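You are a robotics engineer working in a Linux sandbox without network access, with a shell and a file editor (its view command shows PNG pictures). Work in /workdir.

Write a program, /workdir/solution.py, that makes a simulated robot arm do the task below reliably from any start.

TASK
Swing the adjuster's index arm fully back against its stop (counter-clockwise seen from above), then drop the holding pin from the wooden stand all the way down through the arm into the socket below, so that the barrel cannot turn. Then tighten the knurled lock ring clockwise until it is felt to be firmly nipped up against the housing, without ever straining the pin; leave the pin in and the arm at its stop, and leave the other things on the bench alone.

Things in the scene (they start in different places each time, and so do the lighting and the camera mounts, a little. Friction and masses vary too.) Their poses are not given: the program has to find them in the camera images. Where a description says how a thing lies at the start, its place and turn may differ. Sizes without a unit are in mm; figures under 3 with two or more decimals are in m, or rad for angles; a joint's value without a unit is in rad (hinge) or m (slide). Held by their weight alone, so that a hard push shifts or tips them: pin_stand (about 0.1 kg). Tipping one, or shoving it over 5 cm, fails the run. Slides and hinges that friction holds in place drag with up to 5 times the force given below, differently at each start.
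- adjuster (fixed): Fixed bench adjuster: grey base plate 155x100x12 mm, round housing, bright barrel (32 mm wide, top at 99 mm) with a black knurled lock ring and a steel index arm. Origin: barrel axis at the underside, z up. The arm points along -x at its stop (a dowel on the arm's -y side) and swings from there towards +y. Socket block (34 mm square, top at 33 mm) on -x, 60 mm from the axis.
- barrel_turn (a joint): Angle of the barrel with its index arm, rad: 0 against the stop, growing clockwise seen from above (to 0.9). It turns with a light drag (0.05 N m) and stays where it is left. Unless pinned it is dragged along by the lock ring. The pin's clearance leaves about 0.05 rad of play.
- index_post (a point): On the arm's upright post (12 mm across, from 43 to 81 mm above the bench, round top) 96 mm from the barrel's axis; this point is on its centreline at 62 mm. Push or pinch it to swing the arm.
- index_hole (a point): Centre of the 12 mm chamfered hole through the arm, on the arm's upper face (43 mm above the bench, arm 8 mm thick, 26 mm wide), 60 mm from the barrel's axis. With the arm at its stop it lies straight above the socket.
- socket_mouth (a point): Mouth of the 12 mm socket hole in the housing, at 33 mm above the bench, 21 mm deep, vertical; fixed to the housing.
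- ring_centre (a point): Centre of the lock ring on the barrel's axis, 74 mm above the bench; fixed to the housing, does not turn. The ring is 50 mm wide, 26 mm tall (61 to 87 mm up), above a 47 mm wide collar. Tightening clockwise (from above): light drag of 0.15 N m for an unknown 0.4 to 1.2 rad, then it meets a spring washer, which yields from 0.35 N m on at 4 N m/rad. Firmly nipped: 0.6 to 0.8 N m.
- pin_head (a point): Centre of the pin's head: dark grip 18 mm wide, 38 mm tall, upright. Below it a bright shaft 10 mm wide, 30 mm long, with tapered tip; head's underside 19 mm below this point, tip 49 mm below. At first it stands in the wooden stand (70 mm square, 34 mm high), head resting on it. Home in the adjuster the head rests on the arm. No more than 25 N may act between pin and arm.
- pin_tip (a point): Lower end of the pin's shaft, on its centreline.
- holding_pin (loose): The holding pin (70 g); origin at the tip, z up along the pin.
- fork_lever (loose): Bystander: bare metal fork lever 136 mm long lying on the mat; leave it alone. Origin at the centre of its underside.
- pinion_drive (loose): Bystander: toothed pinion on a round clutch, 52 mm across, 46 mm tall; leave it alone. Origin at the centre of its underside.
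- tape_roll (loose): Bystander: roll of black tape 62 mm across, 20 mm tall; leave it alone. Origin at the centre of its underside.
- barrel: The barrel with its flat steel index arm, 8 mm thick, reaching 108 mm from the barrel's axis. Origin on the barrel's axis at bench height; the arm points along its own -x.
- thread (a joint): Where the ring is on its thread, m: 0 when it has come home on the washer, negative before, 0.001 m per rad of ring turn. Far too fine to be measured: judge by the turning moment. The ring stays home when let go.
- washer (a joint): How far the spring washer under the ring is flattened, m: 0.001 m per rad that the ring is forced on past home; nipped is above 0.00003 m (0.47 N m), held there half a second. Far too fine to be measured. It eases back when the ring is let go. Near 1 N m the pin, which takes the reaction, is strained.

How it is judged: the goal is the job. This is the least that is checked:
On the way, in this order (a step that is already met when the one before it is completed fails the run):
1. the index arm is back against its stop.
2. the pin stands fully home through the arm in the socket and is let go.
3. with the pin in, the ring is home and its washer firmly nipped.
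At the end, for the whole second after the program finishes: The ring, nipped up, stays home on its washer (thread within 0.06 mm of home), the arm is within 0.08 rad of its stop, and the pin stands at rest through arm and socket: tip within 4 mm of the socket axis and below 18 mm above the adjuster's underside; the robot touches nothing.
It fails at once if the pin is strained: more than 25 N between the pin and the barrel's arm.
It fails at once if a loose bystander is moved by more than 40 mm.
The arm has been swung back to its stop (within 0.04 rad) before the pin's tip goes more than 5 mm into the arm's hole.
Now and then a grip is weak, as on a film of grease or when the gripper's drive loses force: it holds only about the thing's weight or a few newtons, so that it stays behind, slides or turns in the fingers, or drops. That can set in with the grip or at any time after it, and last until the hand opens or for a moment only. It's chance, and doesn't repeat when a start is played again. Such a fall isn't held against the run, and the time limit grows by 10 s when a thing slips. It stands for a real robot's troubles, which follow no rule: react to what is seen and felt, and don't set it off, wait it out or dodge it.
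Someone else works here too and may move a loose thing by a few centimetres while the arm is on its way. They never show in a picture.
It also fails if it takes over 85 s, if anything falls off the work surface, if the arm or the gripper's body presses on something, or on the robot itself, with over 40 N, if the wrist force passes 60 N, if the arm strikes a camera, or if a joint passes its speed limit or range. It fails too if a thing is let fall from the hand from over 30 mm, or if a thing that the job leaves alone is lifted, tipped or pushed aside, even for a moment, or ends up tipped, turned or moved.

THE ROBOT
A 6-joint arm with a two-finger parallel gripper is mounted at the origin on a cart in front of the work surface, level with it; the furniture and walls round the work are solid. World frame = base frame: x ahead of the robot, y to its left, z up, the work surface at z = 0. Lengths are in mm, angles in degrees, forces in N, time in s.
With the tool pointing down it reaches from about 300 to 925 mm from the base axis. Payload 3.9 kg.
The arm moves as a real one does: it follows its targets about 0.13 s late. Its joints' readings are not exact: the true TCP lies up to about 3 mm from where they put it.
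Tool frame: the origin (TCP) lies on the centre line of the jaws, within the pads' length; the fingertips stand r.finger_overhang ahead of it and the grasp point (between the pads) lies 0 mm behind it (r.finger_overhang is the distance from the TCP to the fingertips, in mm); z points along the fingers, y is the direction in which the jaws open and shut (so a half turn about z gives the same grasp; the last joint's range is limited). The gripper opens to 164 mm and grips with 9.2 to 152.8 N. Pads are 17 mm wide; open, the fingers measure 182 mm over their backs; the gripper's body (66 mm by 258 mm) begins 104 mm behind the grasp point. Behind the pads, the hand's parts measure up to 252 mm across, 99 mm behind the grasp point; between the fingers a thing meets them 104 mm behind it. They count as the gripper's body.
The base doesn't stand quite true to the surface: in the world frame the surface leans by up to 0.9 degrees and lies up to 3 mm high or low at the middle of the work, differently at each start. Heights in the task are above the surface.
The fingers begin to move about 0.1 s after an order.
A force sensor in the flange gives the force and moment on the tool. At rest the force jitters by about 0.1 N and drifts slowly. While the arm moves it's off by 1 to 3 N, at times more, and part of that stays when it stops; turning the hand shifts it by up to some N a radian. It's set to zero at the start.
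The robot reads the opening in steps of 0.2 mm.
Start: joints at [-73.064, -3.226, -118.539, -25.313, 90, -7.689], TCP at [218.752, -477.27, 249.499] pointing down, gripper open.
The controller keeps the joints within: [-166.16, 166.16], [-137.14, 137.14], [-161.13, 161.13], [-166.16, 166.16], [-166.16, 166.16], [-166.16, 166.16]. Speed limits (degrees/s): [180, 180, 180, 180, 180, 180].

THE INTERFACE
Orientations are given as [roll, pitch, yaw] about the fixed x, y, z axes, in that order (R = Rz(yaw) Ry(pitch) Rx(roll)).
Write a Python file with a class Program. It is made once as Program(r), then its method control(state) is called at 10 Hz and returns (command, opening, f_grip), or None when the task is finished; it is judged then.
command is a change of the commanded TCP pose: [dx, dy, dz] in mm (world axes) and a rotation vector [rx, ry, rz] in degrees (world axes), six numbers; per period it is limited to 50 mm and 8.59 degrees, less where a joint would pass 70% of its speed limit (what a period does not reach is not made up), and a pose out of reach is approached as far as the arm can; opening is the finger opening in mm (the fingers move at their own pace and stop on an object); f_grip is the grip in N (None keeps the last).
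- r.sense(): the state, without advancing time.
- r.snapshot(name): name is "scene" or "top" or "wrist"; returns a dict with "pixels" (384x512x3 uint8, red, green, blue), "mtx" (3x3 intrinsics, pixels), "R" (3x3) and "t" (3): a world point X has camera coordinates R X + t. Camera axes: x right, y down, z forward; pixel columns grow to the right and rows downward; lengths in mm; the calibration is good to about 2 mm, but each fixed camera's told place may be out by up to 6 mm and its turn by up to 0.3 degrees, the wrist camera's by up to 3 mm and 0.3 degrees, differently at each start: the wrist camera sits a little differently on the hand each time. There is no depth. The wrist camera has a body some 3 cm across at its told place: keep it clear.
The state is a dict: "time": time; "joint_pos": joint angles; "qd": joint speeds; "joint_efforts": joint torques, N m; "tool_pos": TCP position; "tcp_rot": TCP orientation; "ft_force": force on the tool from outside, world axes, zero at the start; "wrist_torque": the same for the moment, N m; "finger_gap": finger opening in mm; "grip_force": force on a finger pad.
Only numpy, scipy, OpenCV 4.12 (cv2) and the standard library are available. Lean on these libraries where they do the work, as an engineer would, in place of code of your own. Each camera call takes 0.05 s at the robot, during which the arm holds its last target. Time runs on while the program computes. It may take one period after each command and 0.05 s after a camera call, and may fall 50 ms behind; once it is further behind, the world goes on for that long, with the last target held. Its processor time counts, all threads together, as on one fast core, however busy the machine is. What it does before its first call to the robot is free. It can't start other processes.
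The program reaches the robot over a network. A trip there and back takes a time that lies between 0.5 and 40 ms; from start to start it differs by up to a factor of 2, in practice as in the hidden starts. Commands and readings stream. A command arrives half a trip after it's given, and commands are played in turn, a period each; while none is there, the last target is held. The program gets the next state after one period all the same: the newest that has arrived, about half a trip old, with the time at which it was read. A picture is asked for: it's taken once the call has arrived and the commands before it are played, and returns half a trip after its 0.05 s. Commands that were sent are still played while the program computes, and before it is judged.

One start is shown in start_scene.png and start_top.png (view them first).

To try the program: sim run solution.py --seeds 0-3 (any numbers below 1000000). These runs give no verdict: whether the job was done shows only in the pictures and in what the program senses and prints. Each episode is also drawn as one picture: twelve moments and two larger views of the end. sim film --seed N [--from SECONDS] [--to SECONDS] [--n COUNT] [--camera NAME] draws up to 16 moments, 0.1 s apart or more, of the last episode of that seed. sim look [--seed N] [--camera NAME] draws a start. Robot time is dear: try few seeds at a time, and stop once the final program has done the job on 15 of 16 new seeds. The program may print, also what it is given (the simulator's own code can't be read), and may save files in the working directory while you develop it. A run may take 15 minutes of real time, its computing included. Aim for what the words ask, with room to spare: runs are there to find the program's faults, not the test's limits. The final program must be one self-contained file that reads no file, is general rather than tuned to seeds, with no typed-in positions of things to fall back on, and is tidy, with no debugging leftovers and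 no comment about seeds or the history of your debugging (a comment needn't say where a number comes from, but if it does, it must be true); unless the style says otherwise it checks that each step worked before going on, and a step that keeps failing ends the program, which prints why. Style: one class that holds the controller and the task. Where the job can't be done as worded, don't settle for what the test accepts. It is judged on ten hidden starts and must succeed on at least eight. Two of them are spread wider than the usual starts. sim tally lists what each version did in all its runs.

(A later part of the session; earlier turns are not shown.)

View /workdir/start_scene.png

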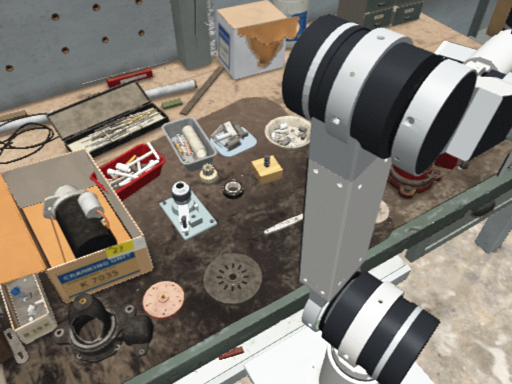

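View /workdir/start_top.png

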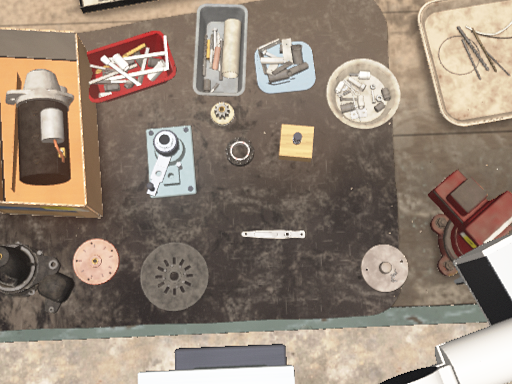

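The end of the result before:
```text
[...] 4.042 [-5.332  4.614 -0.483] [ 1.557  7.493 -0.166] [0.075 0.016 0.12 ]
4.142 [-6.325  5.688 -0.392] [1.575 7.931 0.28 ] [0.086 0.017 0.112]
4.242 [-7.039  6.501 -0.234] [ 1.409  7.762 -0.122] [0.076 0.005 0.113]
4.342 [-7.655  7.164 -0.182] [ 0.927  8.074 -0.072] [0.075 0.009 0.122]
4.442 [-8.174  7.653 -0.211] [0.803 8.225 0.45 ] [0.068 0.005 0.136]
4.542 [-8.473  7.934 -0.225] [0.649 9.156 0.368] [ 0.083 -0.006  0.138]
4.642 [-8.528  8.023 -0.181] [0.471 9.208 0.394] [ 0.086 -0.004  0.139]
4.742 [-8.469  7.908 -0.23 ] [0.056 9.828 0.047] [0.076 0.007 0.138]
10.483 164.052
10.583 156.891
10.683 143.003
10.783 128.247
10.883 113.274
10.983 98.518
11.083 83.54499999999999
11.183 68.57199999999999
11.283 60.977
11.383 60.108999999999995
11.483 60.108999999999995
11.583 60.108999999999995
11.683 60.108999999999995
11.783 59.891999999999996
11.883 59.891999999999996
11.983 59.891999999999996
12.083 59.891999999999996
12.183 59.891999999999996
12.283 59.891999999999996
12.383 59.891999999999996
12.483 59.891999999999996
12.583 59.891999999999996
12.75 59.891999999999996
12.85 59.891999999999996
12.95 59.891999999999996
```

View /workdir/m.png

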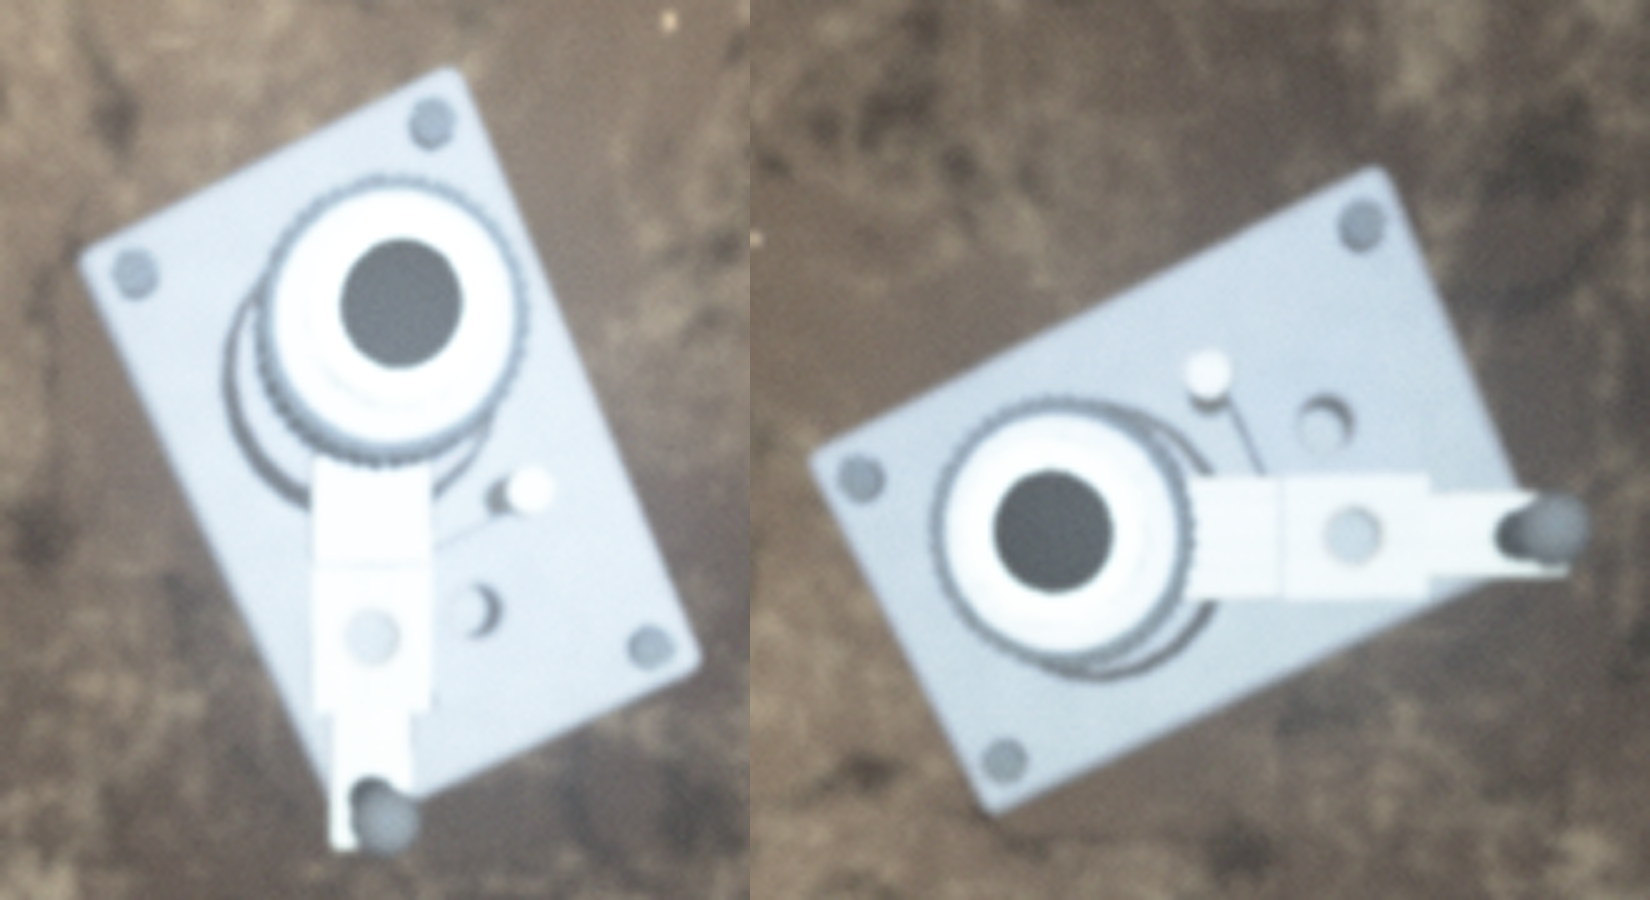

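```bash
cd /workdir; cat > a2.py <<'E'
import pickle,cv2,numpy as np
from scipy.spatial.transform import Rotation as Ro
from scipy.optimize import least_squares
from scipy.ndimage import map_coordinates
np.set_printoptions(precision=3,suppress=True,linewidth=150)
l,im=pickle.load(open('d/p1.pk','rb'))
V=[c for n,c,s in im if n=='wrist'][:4]
for c in V: c['g']=cv2.GaussianBlur(c['pixels'].astype(np.float32).mean(2),(0,0),.6)
def bp(c,uv,z):
    o=-c['R'].T@c['t']; d=c['R'].T@np.linalg.solve(c['mtx'],[*uv,1]); return o+d*(z-o[2])/d[2]
c=V[1]; P=lambda u,v,z:bp(c,(u/5+199.6,v/5+19.6),z)
o=P(401,302,99); B=[P(135,274,14),P(431,123,14),P(650,647,14)]; d=B[1]-B[2]; yaw=np.arctan2(d[1],d[0])
A=Ro.from_euler('z',yaw); print(o,yaw,[A.inv().apply(b-o) for b in B],[A.inv().apply(P(*q,12)-o) for q in [(77,255),(455,62),(704,665)]])
names='x y z yaw rx ry cx cy cz crx cry crz pc grow borer bx by bz br f k1 pcy bc'.split()
x0=np.zeros(len(names)); x0[:2]=o[:2]; x0[3]=yaw; x0[12]=-27;x0[14]=12;x0[15]=67;x0[16]=39;x0[17]=15;x0[18]=5.5;x0[22]=-27
sig=np.array([50,50,3,1,.01,.01,2,2,2,.004,.004,.004,20,2,5,9,9,3,3,.01,.05,1e-3,20])
def model(p):
    pts=[];nr=[];k=[]
    for s in (1,-1):
        for u in np.linspace(-72,72,25): pts.append([p[12]+u,p[21]+s*(50+p[13]),12]);nr.append([0,s,0]);k.append(0)
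        for u in np.linspace(-45,45,16): pts.append([p[12]+s*(77.5+p[13]),u,12]);nr.append([s,0,0]);k.append(0)
    for a in np.arange(32)*np.pi/16:
        n=np.array([np.cos(a),np.sin(a),0]); pts.append(n*p[14]+[0,0,99]); nr.append(-n);k.append(1)
    for j,(sx,sy) in enumerate([(1,1),(1,-1),(-1,-1)]):
      for a in np.arange(12)*np.pi/6:
        n=np.array([np.cos(a),np.sin(a),0]); pts.append(n*p[18]+[p[22]+sx*p[15],sy*p[16],p[17]]); nr.append(-n);k.append(2+j)
    R=Ro.from_rotvec([p[4],p[5],0])*Ro.from_euler('z',p[3])
    return R.apply(pts)+p[:3],R.apply(nr),np.array(k)
def proj(c,X,p):
    Y=Ro.from_rotvec(p[9:12]).apply(X@c['R'].T+c['t'])+p[6:9]; q=Y[:,:2]/Y[:,2:]; q=q*(1+p[19]+p[20]*(q**2).sum(1,keepdims=True))
    return q*c['mtx'][0,0]+c['mtx'][:2,2]
p=x0.copy()
for rng in (7,5,3,2,2):
    X,N,k=model(p); M=[]
    for c in V:
        u=proj(c,X,p); n=proj(c,X+N,p)-u; n/=np.linalg.norm(n,axis=1)[:,None]
        s=np.arange(-rng,rng+.01,.1); q=u[:,None]+n[:,None]*s[:,None]
        f=lambda q:map_coordinates(c['g'],[q[...,1],q[...,0]],order=3)
        g=f(q-.7*n[:,None])-f(q+.7*n[:,None]); i=g.argmax(1); ok=(g.max(1)>8)&(i>0)&(i<len(s)-1)
        M.append((u+n*s[i][:,None],n,ok))
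    def res(p,pr=True):
        X=model(p)[0]; r=[(((proj(c,X,p)-m)*n).sum(1)*ok)/.3 for c,(m,n,ok) in zip(V,M)]
        return np.r_[np.concatenate(r),(p-x0)/sig] if pr else r
    p=least_squares(res,p,loss='cauchy',x_scale=sig).x
print({n:round(float(v),4) for n,v in zip(names,p)})
for r in res(p,False): print([ (round(float(np.median(np.abs(r[k==j])))*.3,2)) for j in range(5)])
# rectify at several heights
out=[]
R=Ro.from_rotvec([p[4],p[5],0])*Ro.from_euler('z',p[3])
for c in V[1:]:
  row=[]
  for z in (43,78):
    gx,gy=np.meshgrid(np.arange(-120,60,.25),np.arange(70,-60,-.25)); X=R.apply(np.c_[gx.ravel(),gy.ravel(),np.full(gx.size,z)])+p[:3]
    u=proj(c,X,p).reshape(*gx.shape,2).astype(np.float32); w=cv2.remap(c['pixels'][...,::-1],u,None,cv2.INTER_CUBIC)
    w[::80,::4]=(0,0,255);w[::4,::80]=(0,0,255); row.append(w)
  out.append(np.hstack(row))
cv2.imwrite('m.png',np.vstack(out))
E
python3 a2.py
```

View /workdir/m.png

```text
[566.715 -47.206  99.   ] 0.4469105848568716 [array([ 43.409,  38.966, -85.   ]), array([ 43.266, -37.357, -85.   ]), array([-89.711, -37.357, -85.   ])] [array([ 53.554,  49.411, -87.   ]), array([ 53.161, -48.132, -87.   ]), array([-100.036,  -48.339,  -87.   ])]
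{'x': 567.0037, 'y': -47.3537, 'z': -0.3811, 'yaw': 0.4672, 'rx': 0.0006, 'ry': 0.0114, 'cx': -0.9018, 'cy': 0.7987, 'cz': 0.5321, 'crx': -0.0004, 'cry': -0.0057, 'crz': 0.0219, 'pc': -22.1803, 'grow': -0.5438, 'borer': 10.7264, 'bx': 66.675, 'by': 38.3529, 'bz': 13.0179, 'br': 5.5342, 'f': -0.002, 'k1': 0.008, 'pcy': -0.0, 'bc': -22.0914}
[0.1, 0.31, 0.1, 0.1, 0.19]
[0.1, 0.09, 0.15, 0.11, 0.1]
[0.1, 0.09, 0.15, 0.11, 0.1]
[0.11, 0.15, 0.2, 0.1, 0.2]
```

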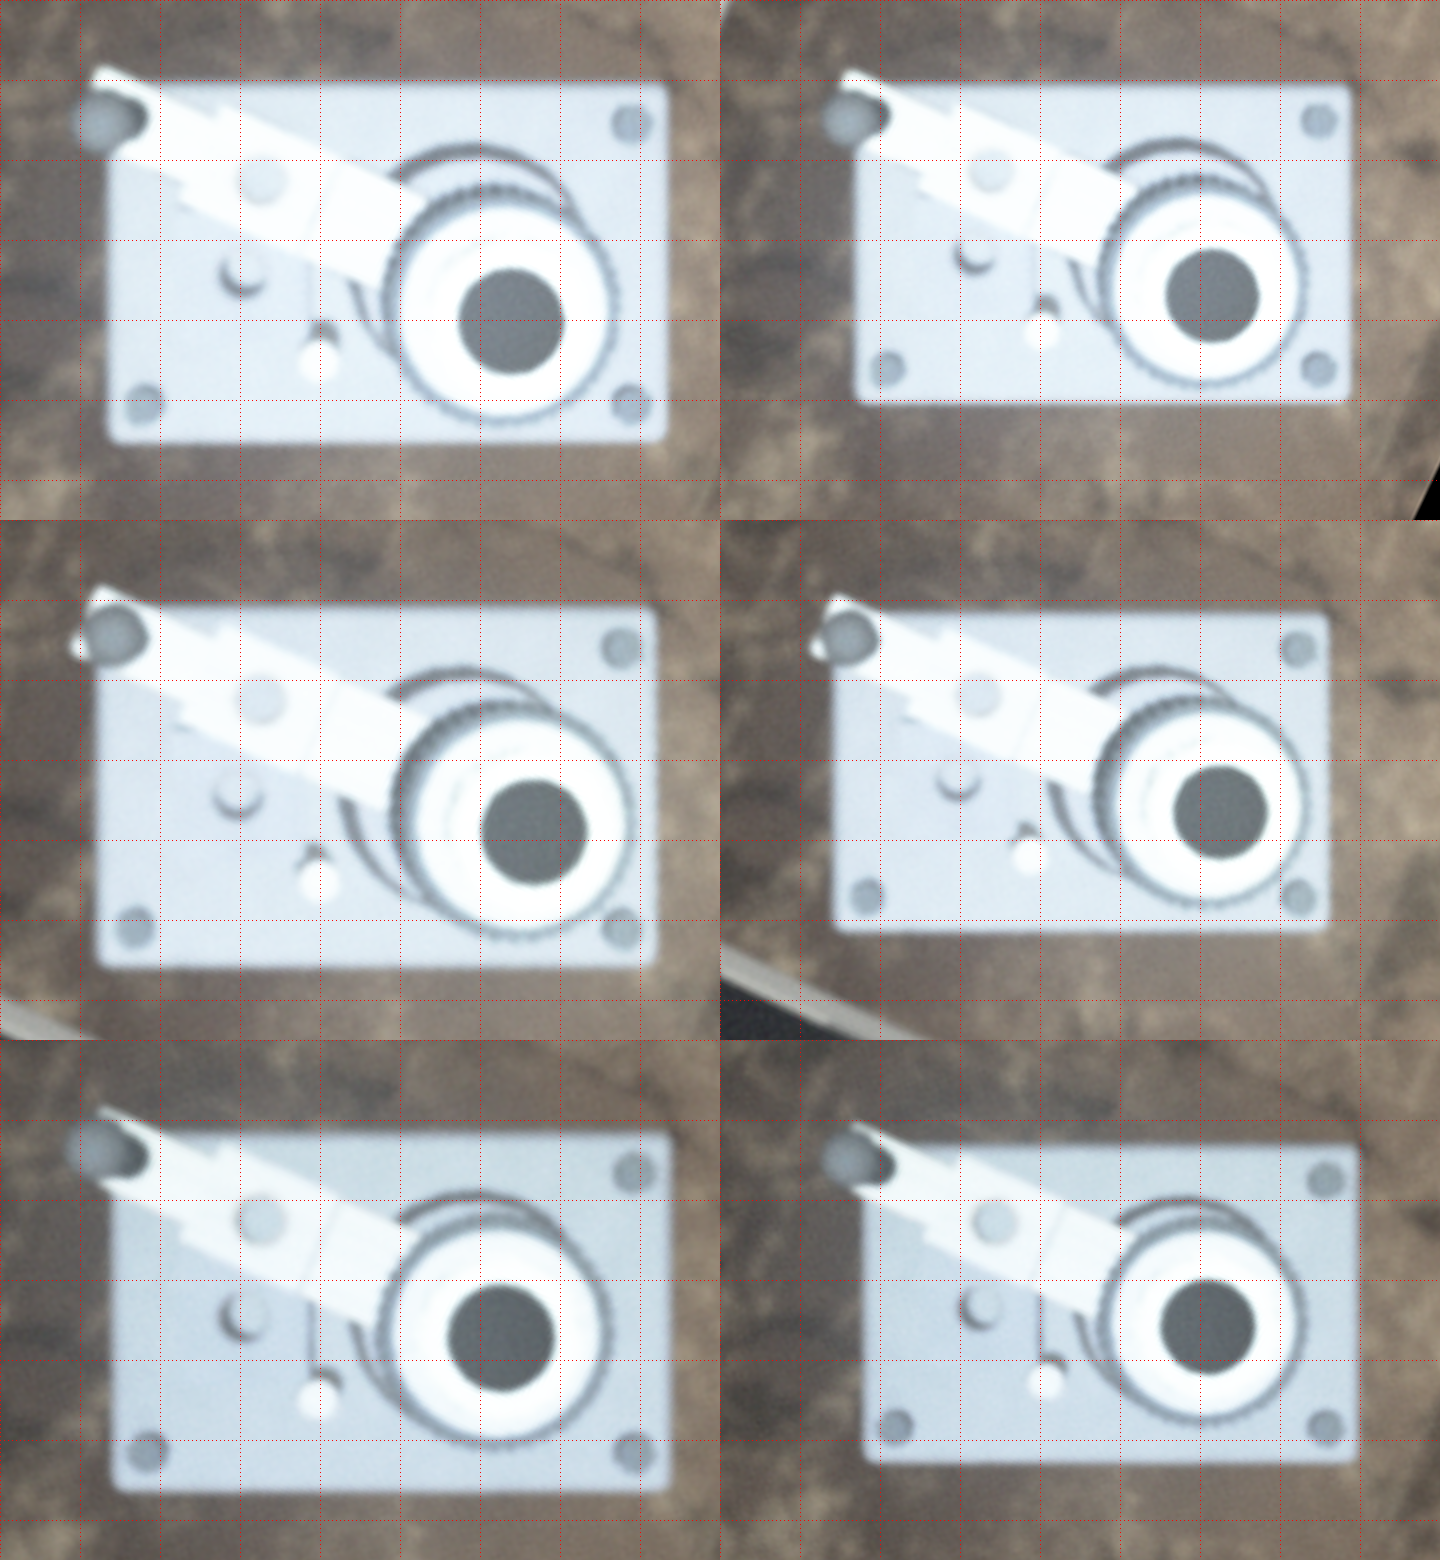

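```bash
cd /workdir; cat > a3.py <<'E'
import pickle,cv2,numpy as np
l,im=pickle.load(open('d/p1.pk','rb'))
t=im[0][1];s=im[1][1];t2=im[-2][1];s2=im[-1][1]
f=lambda c,x,y:cv2.resize(c['pixels'][y:y+200,x:x+200,::-1],None,fx=4,fy=4,interpolation=cv2.INTER_CUBIC)
cv2.imwrite('m.png',np.vstack([np.hstack([f(t,0,10),f(s,0,130)]),np.hstack([f(t,312,120),f(s2,312,70)])]))
E
python3 a3.py
```

View /workdir/m.png

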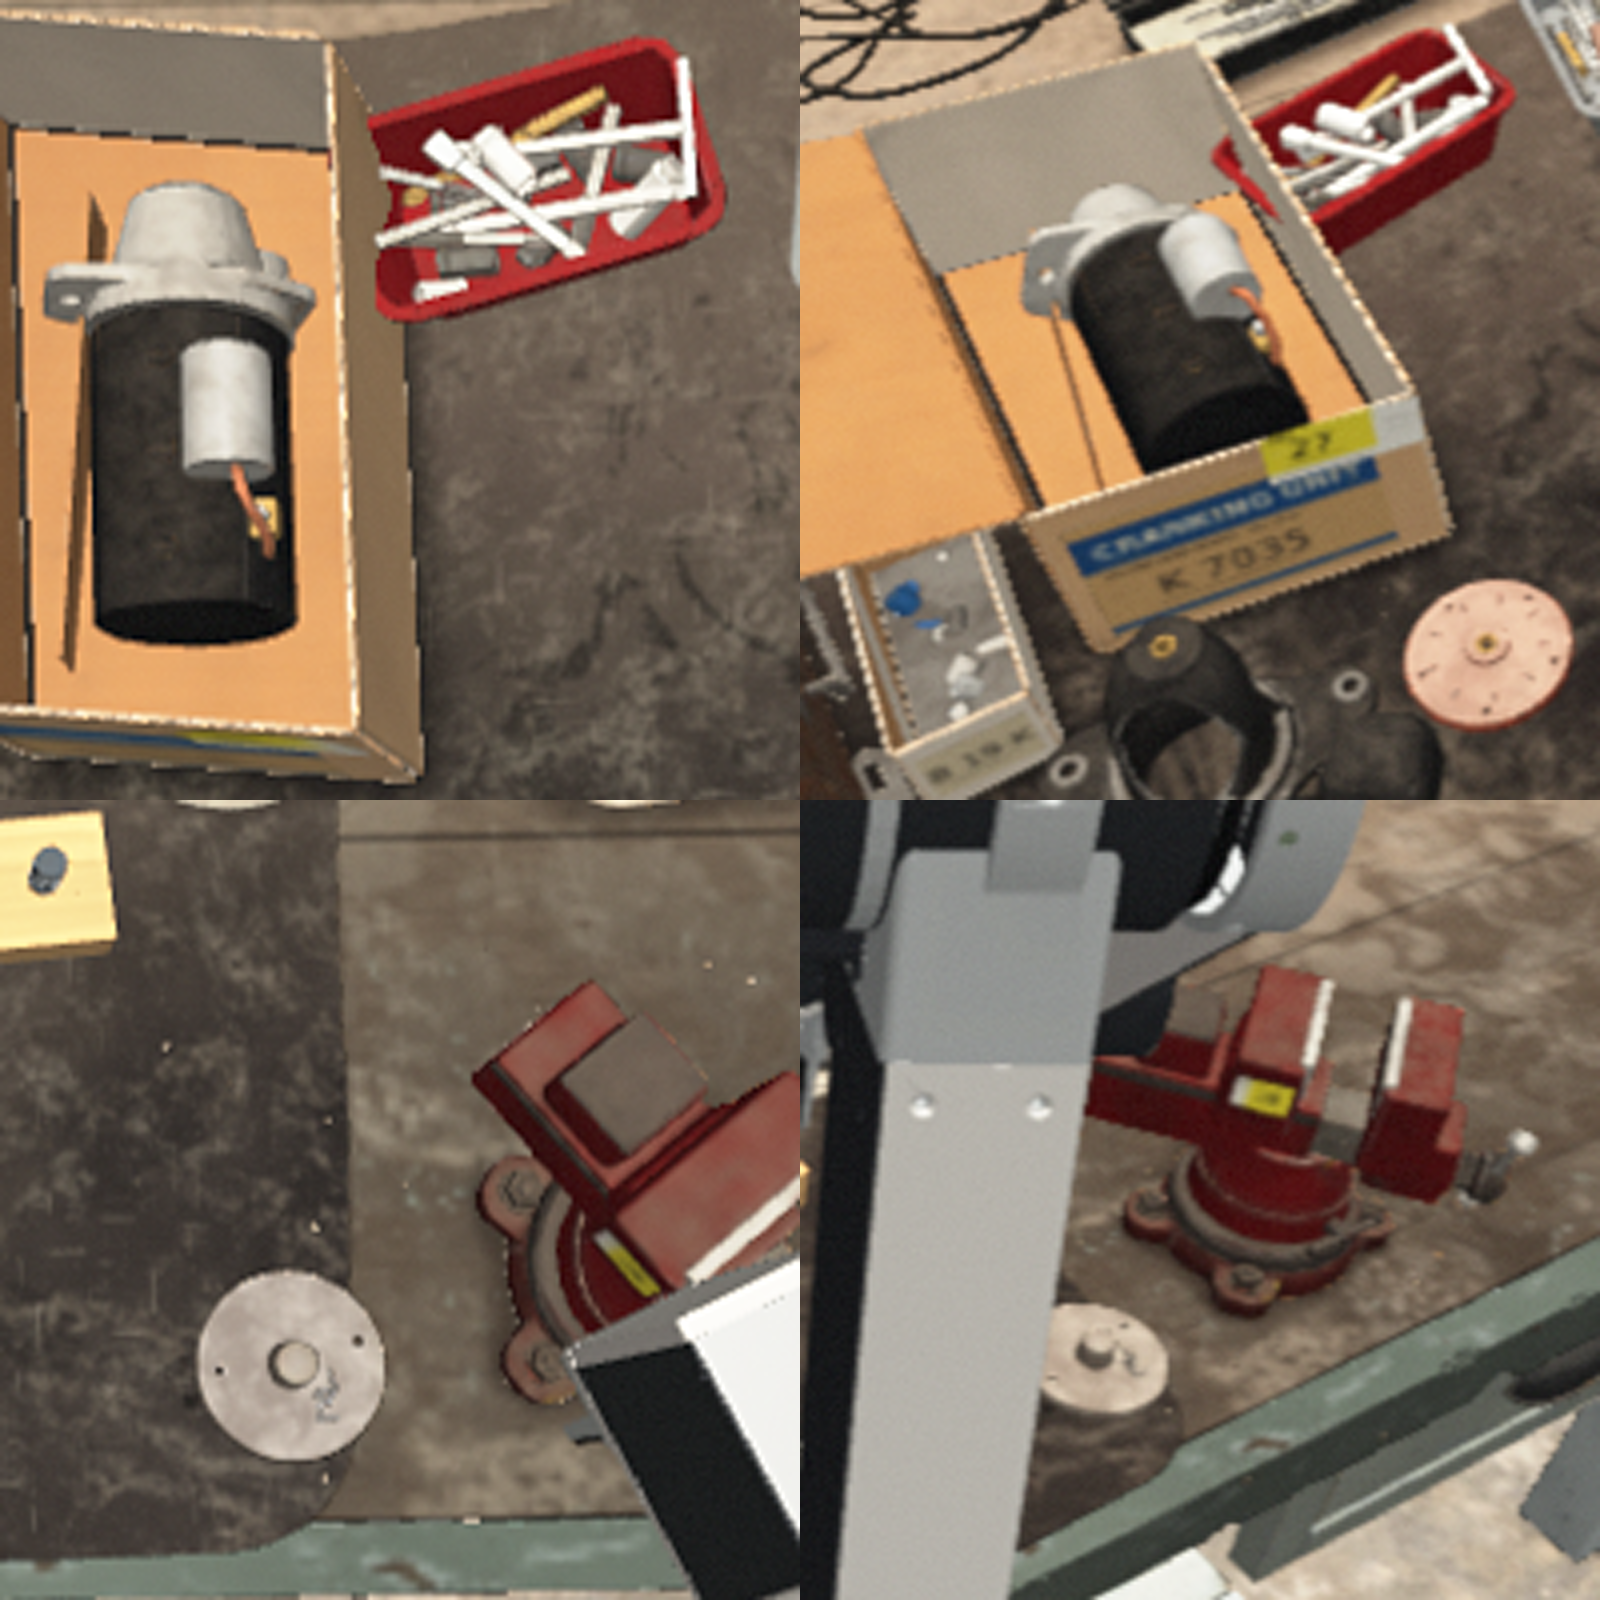

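```bash
cd /workdir; cat >> a3.py <<'E'
def tri(*a):
    A=0;b=0
    for c,uv in a:
        o=-c['R'].T@c['t']; d=c['R'].T@np.linalg.solve(c['mtx'],[*uv,1]); d/=np.linalg.norm(d); P=np.eye(3)-np.outer(d,d);A=A+P;b=b+P@o
    return np.linalg.solve(A,b).round()
print(tri((t,(355/4,10+732/4)),(s,(612/4,130+392/4))),tri((t,(328/4,10+42/4)),(s,(400/4,130+45/4))))
print(tri((t,(312+688/4,120+478/4)),(s2,(312+510/4,70+265/4))),tri((t,(312+625/4,120+355/4)),(s2,(312+385/4,70+245/4))))
E
python3 a3.py
```

```text
[468. 237. 145.] [825. 262. 139.]
[ 360. -500.  193.] [ 427. -476.  168.]
```

```bash
cd /workdir; cat > solution.py <<'E'
"""Swing the adjuster's index arm to its stop, pin it, and nip up the lock ring."""
import cv2
import numpy as np
from scipy.ndimage import map_coordinates, maximum_filter
from scipy.optimize import least_squares
from scipy.spatial.transform import Rotation

# Adjuster, in its own frame (mm).
PLATE_X, PLATE_Y, PLATE_Z = (-99.7, 55.3), 50.0, 12.0
BOLTS, BOLT_R = [(44.6, 38.4, 13.0), (44.6, -38.4, 13.0), (-88.8, -38.4, 13.0)], 5.5
BORE_R, BARREL_TOP, RING_Z = 11.0, 99.0, 74.0
ARM_TOP, ARM_TRAVEL, HOLE_R, POST_R = 43.0, 0.9, 60.0, 96.0
# Pin and stand (mm).
HEAD_R, HEAD_LEN, SHAFT_LEN, STAND_SIDE, STAND_TOP = 9.0, 38.0, 30.0, 70.0, 34.0
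# Ring (N m, N m per degree).
NIP, NIP_BAND, SEATED, WASHER_RATE = 0.70, 0.05, 0.42, np.radians(4.0)
# Hand.
CLEAR_Z = 125.0                  # TCP height at which the fingertips clear the barrel
BODY_EDGE = (33.0, 0.0, -104.0)  # edge of the gripper's body that bounds the wrist view
UP = np.array([0.0, 0.0, 1.0])


class Program:
    """The task is a generator that yields one command per control period."""

    def __init__(self, r):
        self.r = r
        self.state = r.sense()
        self.pos = np.array(self.state["tool_pos"], float)  # commanded TCP
        self.yaw, self.tilt = float(self.state["tcp_rot"][2]), 0.0
        self.opening, self.grip = 50.0, 30.0
        self.force_zero, self.torque_zero = np.zeros(3), 0.0
        self.mount = np.zeros(6)  # wrist camera correction: shift, rotation vector
        self.adjuster = None      # x, y, z, yaw, lean about x, lean about y
        self.stand = None         # centre of the stand's top
        self.task = self.run()

    def control(self, state):
        self.state = state
        try:
            command = next(self.task, None)
        except RuntimeError as error:
            print(f"Gave up at {state['time']:.1f} s: {error}")
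            return None
        return None if command is None else (command, self.opening, self.grip)

    def report(self, text):
        print(f"{self.state['time']:5.1f} s  {text}")

    # ------------------------------------------------------------------ task

    def run(self):
        yield from self.survey()
        yield from self.swing_arm()
        yield from self.set_pin()
        yield from self.nip_ring()
        if not (yield from self.pin_is_home()):
            raise RuntimeError("the pin is no longer home after tightening")
        self.report("done")

    def survey(self):
        """Find the adjuster; views at three hand turns also calibrate the wrist camera."""
        top = self.picture("top")
        self.adjuster = self.find_adjuster(top, np.array([600.0, 0.0]), 450.0)
        self.stand = self.find_stand(top)
        yield from self.move([*self.pos[:2] + (40, 90), self.pos[2]], settle=0) if False else ()
        views = []
        for turn in (-80.0, 0.0, 80.0):
            spot = self.on_adjuster(-30, 0, ARM_TOP)
            views.append((yield from self.look_at(spot, self.bearing(spot) + turn)))
            if len(views) == 1:
                self.adjuster = self.find_adjuster(views[0], self.adjuster[:2], 50.0)
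                self.fit_adjuster(views)
        self.fit_adjuster(views, calibrate=True)
        self.report(f"adjuster at {self.adjuster[:3].round(1)}, turned {np.degrees(self.adjuster[3]):.1f}")

    def swing_arm(self):
        """Sweep the shut fingers through the post's whole travel until the stop is felt."""
        reach = 15.0  # post's radius plus a finger's thickness
        yaw = self.hand_yaw(np.degrees(self.adjuster[3] - ARM_TRAVEL / 2)) + np.degrees(ARM_TRAVEL / 2)

        def pose(angle):
            c, s = np.cos(angle), np.sin(angle)
            return (self.on_adjuster(-POST_R * c + reach * s, POST_R * s + reach * c, 73.0),
                    yaw - np.degrees(angle))

        start = ARM_TRAVEL + 0.08
        for _ in range(3):
            self.opening, self.grip = 0.0, 40.0
            spot, turn = pose(start)
            yield from self.move([*spot[:2], CLEAR_Z], turn, settle=0)
            yield from self.move(spot, speed=150, settle=0)
            for share in self.ramp(18):
                yield self.step(*pose(start + (0.05 - start) * share))
            yield from self.wait(3)
            yield from self.tare()
            push = self.on_adjuster(0, -1, 0) - self.on_adjuster(0, 0, 0)
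            for angle in np.arange(0.05, -0.06, -0.005):
                if -self.force() @ push > 6.0:
                    break
                yield self.step(*pose(angle))
            felt = -self.force() @ push > 6.0
            yield from self.move(pose(0.08)[0], settle=0)
            yield from self.rise()
            view = yield from self.look_at(self.on_adjuster(-HOLE_R, 0, ARM_TOP), self.work_yaw())
            self.fit_adjuster([view])
            seen = self.arm_angle(view)
            self.report(f"arm pushed to {angle:.3f} rad, stop felt: {felt}, seen at {seen:.3f} rad")
            if abs(seen) < 0.03:
                return
        raise RuntimeError("the index arm does not stay against its stop")

    def set_pin(self):
        for _ in range(4):
            if not (yield from self.pick_pin()):
                continue
            yield from self.insert_pin()
            if (yield from self.pin_is_home()):
                self.report("pin is home")
                return
        raise RuntimeError("could not set the pin")

    def pick_pin(self):
        """Take the pin from its stand. The gripper's long body lies fore and aft meanwhile,
        because the tall things on the bench stand to the left and right."""
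        self.opening, self.grip = 56.0, 25.0
        yaw = 90.0 if self.stand[1] > self.adjuster[1] else -90.0
        for _ in range(5):
            view = yield from self.look_at(self.stand, yaw)
            stand = self.find_stand(view)
            if stand is None:
                raise RuntimeError("the stand is not in sight")
            shift, self.stand = np.linalg.norm((stand - self.stand)[:2]), stand
            if shift > 15:
                continue
            head = self.find_head(view, self.stand + HEAD_LEN * UP)
            if head is None:
                raise RuntimeError("the pin is not in its stand")
            yield from self.move([*head[:2], CLEAR_Z])
            again = self.find_head(self.picture("wrist"), head)
            self.report(f"pin's top at {head.round(1)}, from above {again}")
            if again is not None and np.linalg.norm(again - head) < 3:
                break
        else:
            raise RuntimeError("the pin does not keep still")
        yield from self.move(head - 17 * UP, speed=150)
        yield from self.tare()
        yield from self.close()
        self.picture("wrist")
        yield from self.move(self.pos + 70 * UP, speed=120, settle=0)
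        return self.holding_pin()

    def insert_pin(self):
        hole = self.on_adjuster(-HOLE_R, 0, ARM_TOP)
        home = hole + (HEAD_LEN - 17) * UP
        yield from self.move([*hole[:2], max(self.pos[2], 160)], self.work_yaw(), settle=0)
        yield from self.move(home + (SHAFT_LEN + 10) * UP, speed=120)
        self.picture("wrist")
        self.grip = 12.0
        yield from self.tare()
        while self.pos[2] > home[2] - 8 and self.force()[2] < 4.0:
            yield self.step(self.pos - 0.8 * UP)
        self.report(f"pin stopped {self.state['tool_pos'][2] - home[2]:.1f} mm above home, force {self.force().round(1)}")
        self.opening = 40.0
        yield from self.wait(4)
        yield from self.rise()

    def pin_is_home(self):
        """Seen from the side, the top of the head shifts with its height."""
        view = yield from self.look_at(self.on_adjuster(-HOLE_R, -60, ARM_TOP), self.work_yaw())
        return True

    def nip_ring(self):
        """Run the ring home, then nip it with a fresh grip and a freshly zeroed moment."""
        centre = self.on_adjuster(0, 0, RING_Z + 2)
        first = self.hand_yaw(np.degrees(self.adjuster[3])) + 45.0
        self.opening = 66.0
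        yield from self.move([*centre[:2], CLEAR_Z], first, settle=0)
        yield from self.move(centre, speed=120)
        for _ in range(6):
            if self.yaw < first - 85:
                yield from self.move(self.pos, first)
            yield from self.tare()
            self.grip = 60.0
            yield from self.close()
            held = yield from self.turn_ring(first - 100)
            loaded = self.state["wrist_torque"][2]
            self.opening = 66.0
            yield from self.wait(4)
            yield from self.tare()
            moment = loaded - self.torque_zero
            self.report(f"ring let go at {moment:.2f} N m after {first - self.yaw:.0f} degrees")
            if held and moment > 0.6:
                yield from self.rise()
                return
        raise RuntimeError("the ring could not be nipped up")

    def turn_ring(self, last_yaw):
        """Turn clockwise; True once the nipping moment has been held for a second."""
        first, held = self.yaw, 0
        while self.yaw > last_yaw and held < 10:
            moment = self.state["wrist_torque"][2] - self.torque_zero
            if first - self.yaw > 20 and moment > SEATED:
                return False
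            pending = (self.state["tcp_rot"][2] - self.yaw + 180) % 360 - 180
            turn = np.clip(0.5 * ((NIP - moment) / WASHER_RATE - pending), -0.3, 1.2)
            held = held + 1 if abs(moment - NIP) < NIP_BAND else 0
            yield self.step(self.pos + np.clip(0.005 * self.force(), -0.2, 0.2), self.yaw - turn)
        return held >= 10

    # ---------------------------------------------------------------- motion

    @staticmethod
    def attitude(yaw, tilt=0.0):
        return Rotation.from_euler("xyz", [180.0, tilt, yaw], degrees=True)

    @staticmethod
    def ramp(periods):
        return (1 - np.cos(np.pi * np.arange(1, periods + 1) / periods)) / 2

    @staticmethod
    def bearing(spot):
        return np.degrees(np.arctan2(spot[1], spot[0]))

    def hand_yaw(self, yaw):
        """Of two equivalent grasps, the one nearer the middle of the last joint's range."""
        middle = self.bearing(self.adjuster)
        return middle + (yaw - middle + 90) % 180 - 90

    def work_yaw(self):
        return self.hand_yaw(np.degrees(self.adjuster[3]))

    def step(self, pos, yaw=None, tilt=None):
        """The command that takes the target to this pose in one period."""
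        yaw, tilt = self.yaw if yaw is None else yaw, self.tilt if tilt is None else tilt
        turn = self.attitude(yaw, tilt) * self.attitude(self.yaw, self.tilt).inv()
        command = np.r_[pos - self.pos, turn.as_rotvec(degrees=True)]
        self.pos, self.yaw, self.tilt = np.array(pos, float), yaw, tilt
        return command

    def wait(self, periods):
        for _ in range(periods):
            yield np.zeros(6)

    def move(self, pos, yaw=None, tilt=None, speed=350.0, settle=4):
        start = np.r_[self.pos, self.yaw, self.tilt]
        change = np.r_[pos, self.yaw if yaw is None else yaw, self.tilt if tilt is None else tilt] - start
        length = np.linalg.norm(change[:3])
        seconds = max(1.57 * length / speed, 1.57 * np.linalg.norm(change[3:]) / 80, 0.06 * np.sqrt(length), 0.2)
        for share in self.ramp(int(np.ceil(10 * seconds))):
            pose = start + share * change
            yield self.step(pose[:3], pose[3], pose[4])
        yield from self.wait(settle)

    def rise(self):
        yield from self.move([*self.pos[:2], max(self.pos[2], CLEAR_Z)], speed=200, settle=0)

    def close(self):
        self.opening = 0.0
        yield from self.wait(3)
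        for _ in range(15):
            gap = self.state["finger_gap"]
            yield from self.wait(1)
            if abs(self.state["finger_gap"] - gap) < 0.3:
                return

    def holding_pin(self):
        return abs(self.state["finger_gap"] - 2 * HEAD_R) < 3

    def tare(self):
        readings = []
        for _ in range(3):
            yield from self.wait(1)
            readings.append([*self.state["ft_force"], self.state["wrist_torque"][2]])
        zero = np.mean(readings, axis=0)
        self.force_zero, self.torque_zero = zero[:3], zero[3]

    def force(self):
        return self.state["ft_force"] - self.force_zero

    def look_at(self, spot, yaw):
        """Take a wrist picture with the camera straight above a spot."""
        offset = self.attitude(yaw).apply([68.0, -20.0, 0.0])
        yield from self.move([*(spot - offset)[:2], CLEAR_Z], yaw, 0.0)
        return self.picture("wrist")

    # --------------------------------------------------------------- cameras

    def picture(self, name):
        view = dict(self.r.snapshot(name), wrist=name == "wrist")
        view["grey"] = cv2.GaussianBlur(view["pixels"].astype(np.float32).mean(axis=2), (0, 0), 0.6)
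        view["rows"] = len(view["grey"]) - 1
        if view["wrist"]:
            edge = self.state["tool_pos"] + self.attitude(self.yaw, self.tilt).apply(BODY_EDGE)
            view["rows"] = self.project(view, edge)[1]
        return view

    def project(self, view, points, mount=None):
        cam = np.asarray(points) @ view["R"].T + view["t"]
        if view["wrist"]:
            mount = self.mount if mount is None else mount
            cam = cam @ cv2.Rodrigues(mount[3:])[0].T + mount[:3]
        return (cam @ view["mtx"].T)[..., :2] / cam[..., 2:]

    @staticmethod
    def sample(image, pixels, order=1):
        return map_coordinates(image, [pixels[..., 1], pixels[..., 0]], order=order, mode="nearest")

    def shade(self, view, points):
        return self.sample(view["grey"], self.project(view, points))

    def plan_view(self, view, image, centre, half, z, scale):
        """An image resampled on a level plane, and the world point of each of its cells."""
        ticks = np.arange(-half, half, scale)
        x, y = np.meshgrid(centre[0] + ticks, centre[1] + ticks, indexing="ij")
        grid = np.dstack([x, y, np.full_like(x, z)])
        pixels = self.project(view, grid).astype(np.float32)
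        pixels[pixels[..., 1] > view["rows"]] = -10
        return cv2.remap(image, pixels, None, cv2.INTER_LINEAR), grid

    @staticmethod
    def circle(count):
        angles = np.arange(count) * 2 * np.pi / count
        return np.c_[np.cos(angles), np.sin(angles), np.zeros(count)]

    def find_edges(self, view, points, normals, reach, mount=None):
        """The sharpest bright-to-dark step along each normal: pixels, directions, validity."""
        pixels = self.project(view, points, mount)
        along = self.project(view, points + normals, mount) - pixels
        along /= np.linalg.norm(along, axis=1, keepdims=True)
        offsets = np.arange(-reach - 0.7, reach + 0.71, 0.1)
        profile = self.sample(view["grey"], pixels[:, None] + along[:, None] * offsets[:, None], 3)
        drop = profile[:, :-14] - profile[:, 14:]
        best = drop.argmax(axis=1)
        valid = (drop.max(axis=1) > 8) & (best > 0) & (best < drop.shape[1] - 1)
        valid &= (pixels > 2).all(axis=1) & (pixels < (view["grey"].shape[1] - 3, view["rows"])).all(axis=1)
        return pixels + along * offsets[best + 7, None], along, valid

    def fit_outline(self, views, outline, guess, spread, reaches):
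        """Fit outline(parameters) -> (points, normals, mount) to the edges in the views.
        Returns the parameters and the share of the outline that lies on an edge."""
        def misses(scaled):
            points, _, mount = outline(guess + scaled * spread)
            return np.concatenate([((self.project(view, points, mount) - found) * along).sum(axis=1)
                                   for view, (found, along, _) in zip(views, edges)])

        def residuals(scaled):
            return np.r_[np.arcsinh(misses(scaled)[valid] / 0.3) * 0.5, scaled]

        scaled = np.zeros(len(guess))
        for reach in reaches:
            points, normals, mount = outline(guess + scaled * spread)
            edges = [self.find_edges(view, points, normals, reach, mount) for view in views]
            valid = np.concatenate([edge[2] for edge in edges])
            scaled = least_squares(residuals, scaled, method="lm", ftol=1e-4).x
        return guess + scaled * spread, np.mean(valid & (np.abs(misses(scaled)) < 0.8))

    # -------------------------------------------------------------- adjuster

    @staticmethod
    def adjuster_axes(pose):
        return cv2.Rodrigues(np.array([pose[4], pose[5], 0.0]))[0] @ cv2.Rodrigues(pose[3] * UP)[0]

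    def on_adjuster(self, x, y, z):
        return self.adjuster_axes(self.adjuster) @ (x, y, z) + self.adjuster[:3]

    @staticmethod
    def plate_outline():
        """Points on the plate's four edges, 20 to a side, and their outward normals."""
        xs, ys = np.linspace(PLATE_X[0] + 6, PLATE_X[1] - 6, 20), np.linspace(6 - PLATE_Y, PLATE_Y - 6, 20)
        points = [(x, y, PLATE_Z) for y in (-PLATE_Y, PLATE_Y) for x in xs]
        points += [(x, y, PLATE_Z) for x in PLATE_X for y in ys]
        return np.array(points), np.repeat([(0, -1, 0), (0, 1, 0), (-1, 0, 0), (1, 0, 0)], 20, axis=0)

    def find_adjuster(self, view, centre, half):
        """Rough pose: a dark bore in a bright barrel, with the plate's outline round it."""
        scale = 1.5
        plan, grid = self.plan_view(view, view["grey"], centre, half, BARREL_TOP, scale)
        radius = scale * np.hypot(*np.mgrid[-14:15, -14:15])
        template = np.interp(radius, [10, 12, 21, 24], [0, 1, 1, 0.5]).astype(np.float32)
        match = cv2.matchTemplate(plan, template, cv2.TM_CCOEFF_NORMED)
        peaks = np.argwhere(match == maximum_filter(match, 15))
        peaks = peaks[np.argsort(-match[tuple(peaks.T)])[:12]]
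        yaws = np.radians(np.arange(-180, 180, 1.5))
        turns = Rotation.from_euler("z", yaws).as_matrix().transpose(0, 2, 1)
        points, normals = self.plate_outline()
        best, pose = 10.0, None
        for i, j in peaks:
            origin = grid[i + 14, j + 14] * (1, 1, 0)
            contrast = (self.shade(view, (points - 3 * normals) @ turns + origin)
                        - self.shade(view, (points + 3 * normals) @ turns + origin))
            sides = contrast.reshape(-1, 4, 20).mean(axis=2)
            score = match[i, j] * (sides.min(axis=1) + sides.mean(axis=1)) / 2
            if score.max() > best:
                best, pose = score.max(), np.r_[origin, yaws[score.argmax()], 0.0, 0.0]
        if pose is None:
            raise RuntimeError("the adjuster is not in sight")
        return pose

    def fit_adjuster(self, views, calibrate=False):
        """Refine the adjuster's place; when calibrating, its height, lean and the camera mount too."""
        points, normals = self.plate_outline()
        for centre, radius, count in [((0, 0, BARREL_TOP), BORE_R, 32)] + [(b, BOLT_R, 10) for b in BOLTS]:
            points = np.r_[points, centre + radius * self.circle(count)]
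            normals = np.r_[normals, -self.circle(count)]

        def outline(p):
            axes = self.adjuster_axes(p)
            growth = np.where(np.arange(len(points)) < 80, p[12], p[13])[:, None]
            return (points + growth * normals) @ axes.T + p[:3], normals @ axes.T, p[6:12]

        free = 1.0 if calibrate else 1e-3
        spread = np.r_[10, 10, 3 * free, 0.1, np.array([0.008, 0.008, 2, 2, 1.5, 0.003, 0.003, 0.003]) * free, 0.6, 0.5]
        fit, share = self.fit_outline(views, outline, np.r_[self.adjuster, self.mount, 0, 0], spread, (6, 3, 2))
        self.report(f"fit {fit.round(4)} {share:.2f}")
        if share < 0.4:
            raise RuntimeError("the adjuster's outline does not match the picture")
        self.adjuster, self.mount = fit[:6], fit[6:12]

    def arm_angle(self, view):
        """The angle at which the bright arm's flanks and the dark post match the picture best."""
        flanks = [(-r, s * 13, ARM_TOP, s) for r in range(38, 74, 3) for s in (-1, 1)]
        flanks += [(-r, s * 9, ARM_TOP, s) for r in range(80, 108, 3) for s in (-1, 1)]
        flanks += [(-POST_R, s * 6, z, -s) for z in range(45, 76, 5) for s in (-1, 1)]
        points, across = np.array(flanks, float)[:, :3], np.outer(np.array(flanks)[:, 3], (0, 1.2, 0))
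        angles = np.arange(-0.1, ARM_TRAVEL + 0.1, 0.004)
        turns = (self.adjuster_axes(self.adjuster) @ Rotation.from_euler("z", -angles).as_matrix()).transpose(0, 2, 1)
        contrast = (self.shade(view, (points - across) @ turns + self.adjuster[:3])
                    - self.shade(view, (points + across) @ turns + self.adjuster[:3]))
        return angles[np.tanh(contrast / 25).sum(axis=1).argmax()]

    # --------------------------------------------------------- stand and pin

    def find_stand(self, view):
        """Centre of the stand's top, a yellow square; None if there is none."""
        red, green, blue = np.moveaxis(view["pixels"].astype(np.float32), 2, 0)
        z = STAND_TOP + self.adjuster[2]
        centre, half = (self.stand, 150.0) if view["wrist"] else (self.adjuster, 550.0)
        plan, grid = self.plan_view(view, np.minimum(red, green) - 0.6 * blue, centre, half, z, 1.5)
        best, found = 0.25, None
        for level in range(50, 180, 10):
            for contour in cv2.findContours(np.uint8(plan > level), cv2.RETR_EXTERNAL, cv2.CHAIN_APPROX_SIMPLE)[0]:
                (j, i), sides, _ = cv2.minAreaRect(contour)
                if min(sides) < 30:
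                    continue
                misfit = np.abs(1.5 * np.array(sides) / STAND_SIDE - 1).sum() + 1 - cv2.contourArea(contour) / np.prod(sides)
                if misfit < best:
                    best, found = misfit, grid[0, 0] + 1.5 * np.array([i, j, 0])
        return found

    def find_head(self, view, guess):
        """Centre of the top of the upright pin's head, a dark disc near the guess, or None."""
        rim = self.circle(32)

        def outline(p):
            return np.r_[p[:2], guess[2]] + p[2] * rim, -rim, None

        fit, share = self.fit_outline([view], outline, np.r_[guess[:2], HEAD_R], np.array([5, 5, 0.5]), (6, 3, 2))
        self.report(f"head {fit.round(2)} {share:.2f}")
        return np.r_[fit[:2], guess[2]] if share > 0.45 and abs(fit[2] - HEAD_R) < 1.5 else None
E
sed -i '/if False else ()/d' solution.py
cat > devtail.py <<'E'

import pickle as _pk, time as _t
np.set_printoptions(suppress=True, linewidth=200)
_Base = Program
class Program(_Base):
    def __init__(s, r):
        s.log=[]; s.ims=[]; s.tag=None
        super().__init__(r)
    def picture(s, name):
        v=super().picture(name)
        s.ims.append(dict({k:x for k,x in v.items() if k!='grey'},name=name,time=s.state['time'],pos=s.pos.copy(),yaw=s.yaw,tilt=s.tilt,adj=None if s.adjuster is None else s.adjuster.copy(),mount=s.mount.copy(),stand=s.stand))
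        return v
    def control(s, st):
        try: out=super().control(st)
        except Exception:
            import traceback; print(traceback.format_exc()); out=None
        s.log.append(dict(st,cmd=s.pos.copy(),yaw=s.yaw,f=st['ft_force']-s.force_zero,m=st['wrist_torque'][2]-s.torque_zero,op=s.opening))
        if s.tag is None: s.tag='%d_%d'%tuple(np.round(s.adjuster[:2])) if s.adjuster is not None else 'x'; print('tag',s.tag)
        if out is None or (len(s.log)%100==0 and False): _pk.dump((s.log,s.ims),open(f'/workdir/d/{s.tag}.pk','wb'))
        return out
E
cat > dev.sh <<'E'
cat solution.py devtail.py $2 > dev.py; sim run dev.py --seeds $1
E
sh dev.sh 1
```

```text
seed 1: ran (46.16 s, 0.08 s of it while the program computed)
  peaks (forces smoothed over 0.04 s; joint_speed as a share of its limit): {'wrist_N': 28.0, 'joint_speed': 0.49}
  printed:
    tag 561_-42
      3.2 s  fit [568.2288 -46.7911  -0.       0.4456  -0.       0.       0.      -0.       0.      -0.       0.       0.      -0.7815   0.0379] 0.92
      7.4 s  fit [566.8744 -48.3641  -1.1613   0.445   -0.0012   0.0096  -1.4093   1.2138   0.4308  -0.0005  -0.0002  -0.0001  -0.4767   0.091 ] 0.97
      7.4 s  adjuster at [566.9 -48.4  -1.2], turned 25.5
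     15.2 s  fit [567.3753 -48.3972  -1.1612   0.4445  -0.0012   0.0096  -1.4093   1.2138   0.4308  -0.0005  -0.0002  -0.0001  -0.3619  -0.0171] 0.99
     15.2 s  arm pushed to 0.000 rad, stop felt: True, seen at 0.000 rad
     17.9 s  head [ 601.36 -236.48    8.33] 1.00
     19.0 s  head [ 601.71 -237.      8.71] 0.72
     19.0 s  pin's top at [ 601.4 -236.5   70.8], from above [ 601.70900509 -236.99889873   70.83876101]
     31.3 s  pin stopped 0.1 mm above home, force [-6.8  1.  13.1]
     33.3 s  pin is home
     40.0 s  ring let go at 0.45 N m after 38 degrees
     43.1 s  ring let go at 0.69 N m after 44 degrees
     44.8 s  done
seed 1 drawn, picture: /workdir/pics/film_3_1.png
1 run
```

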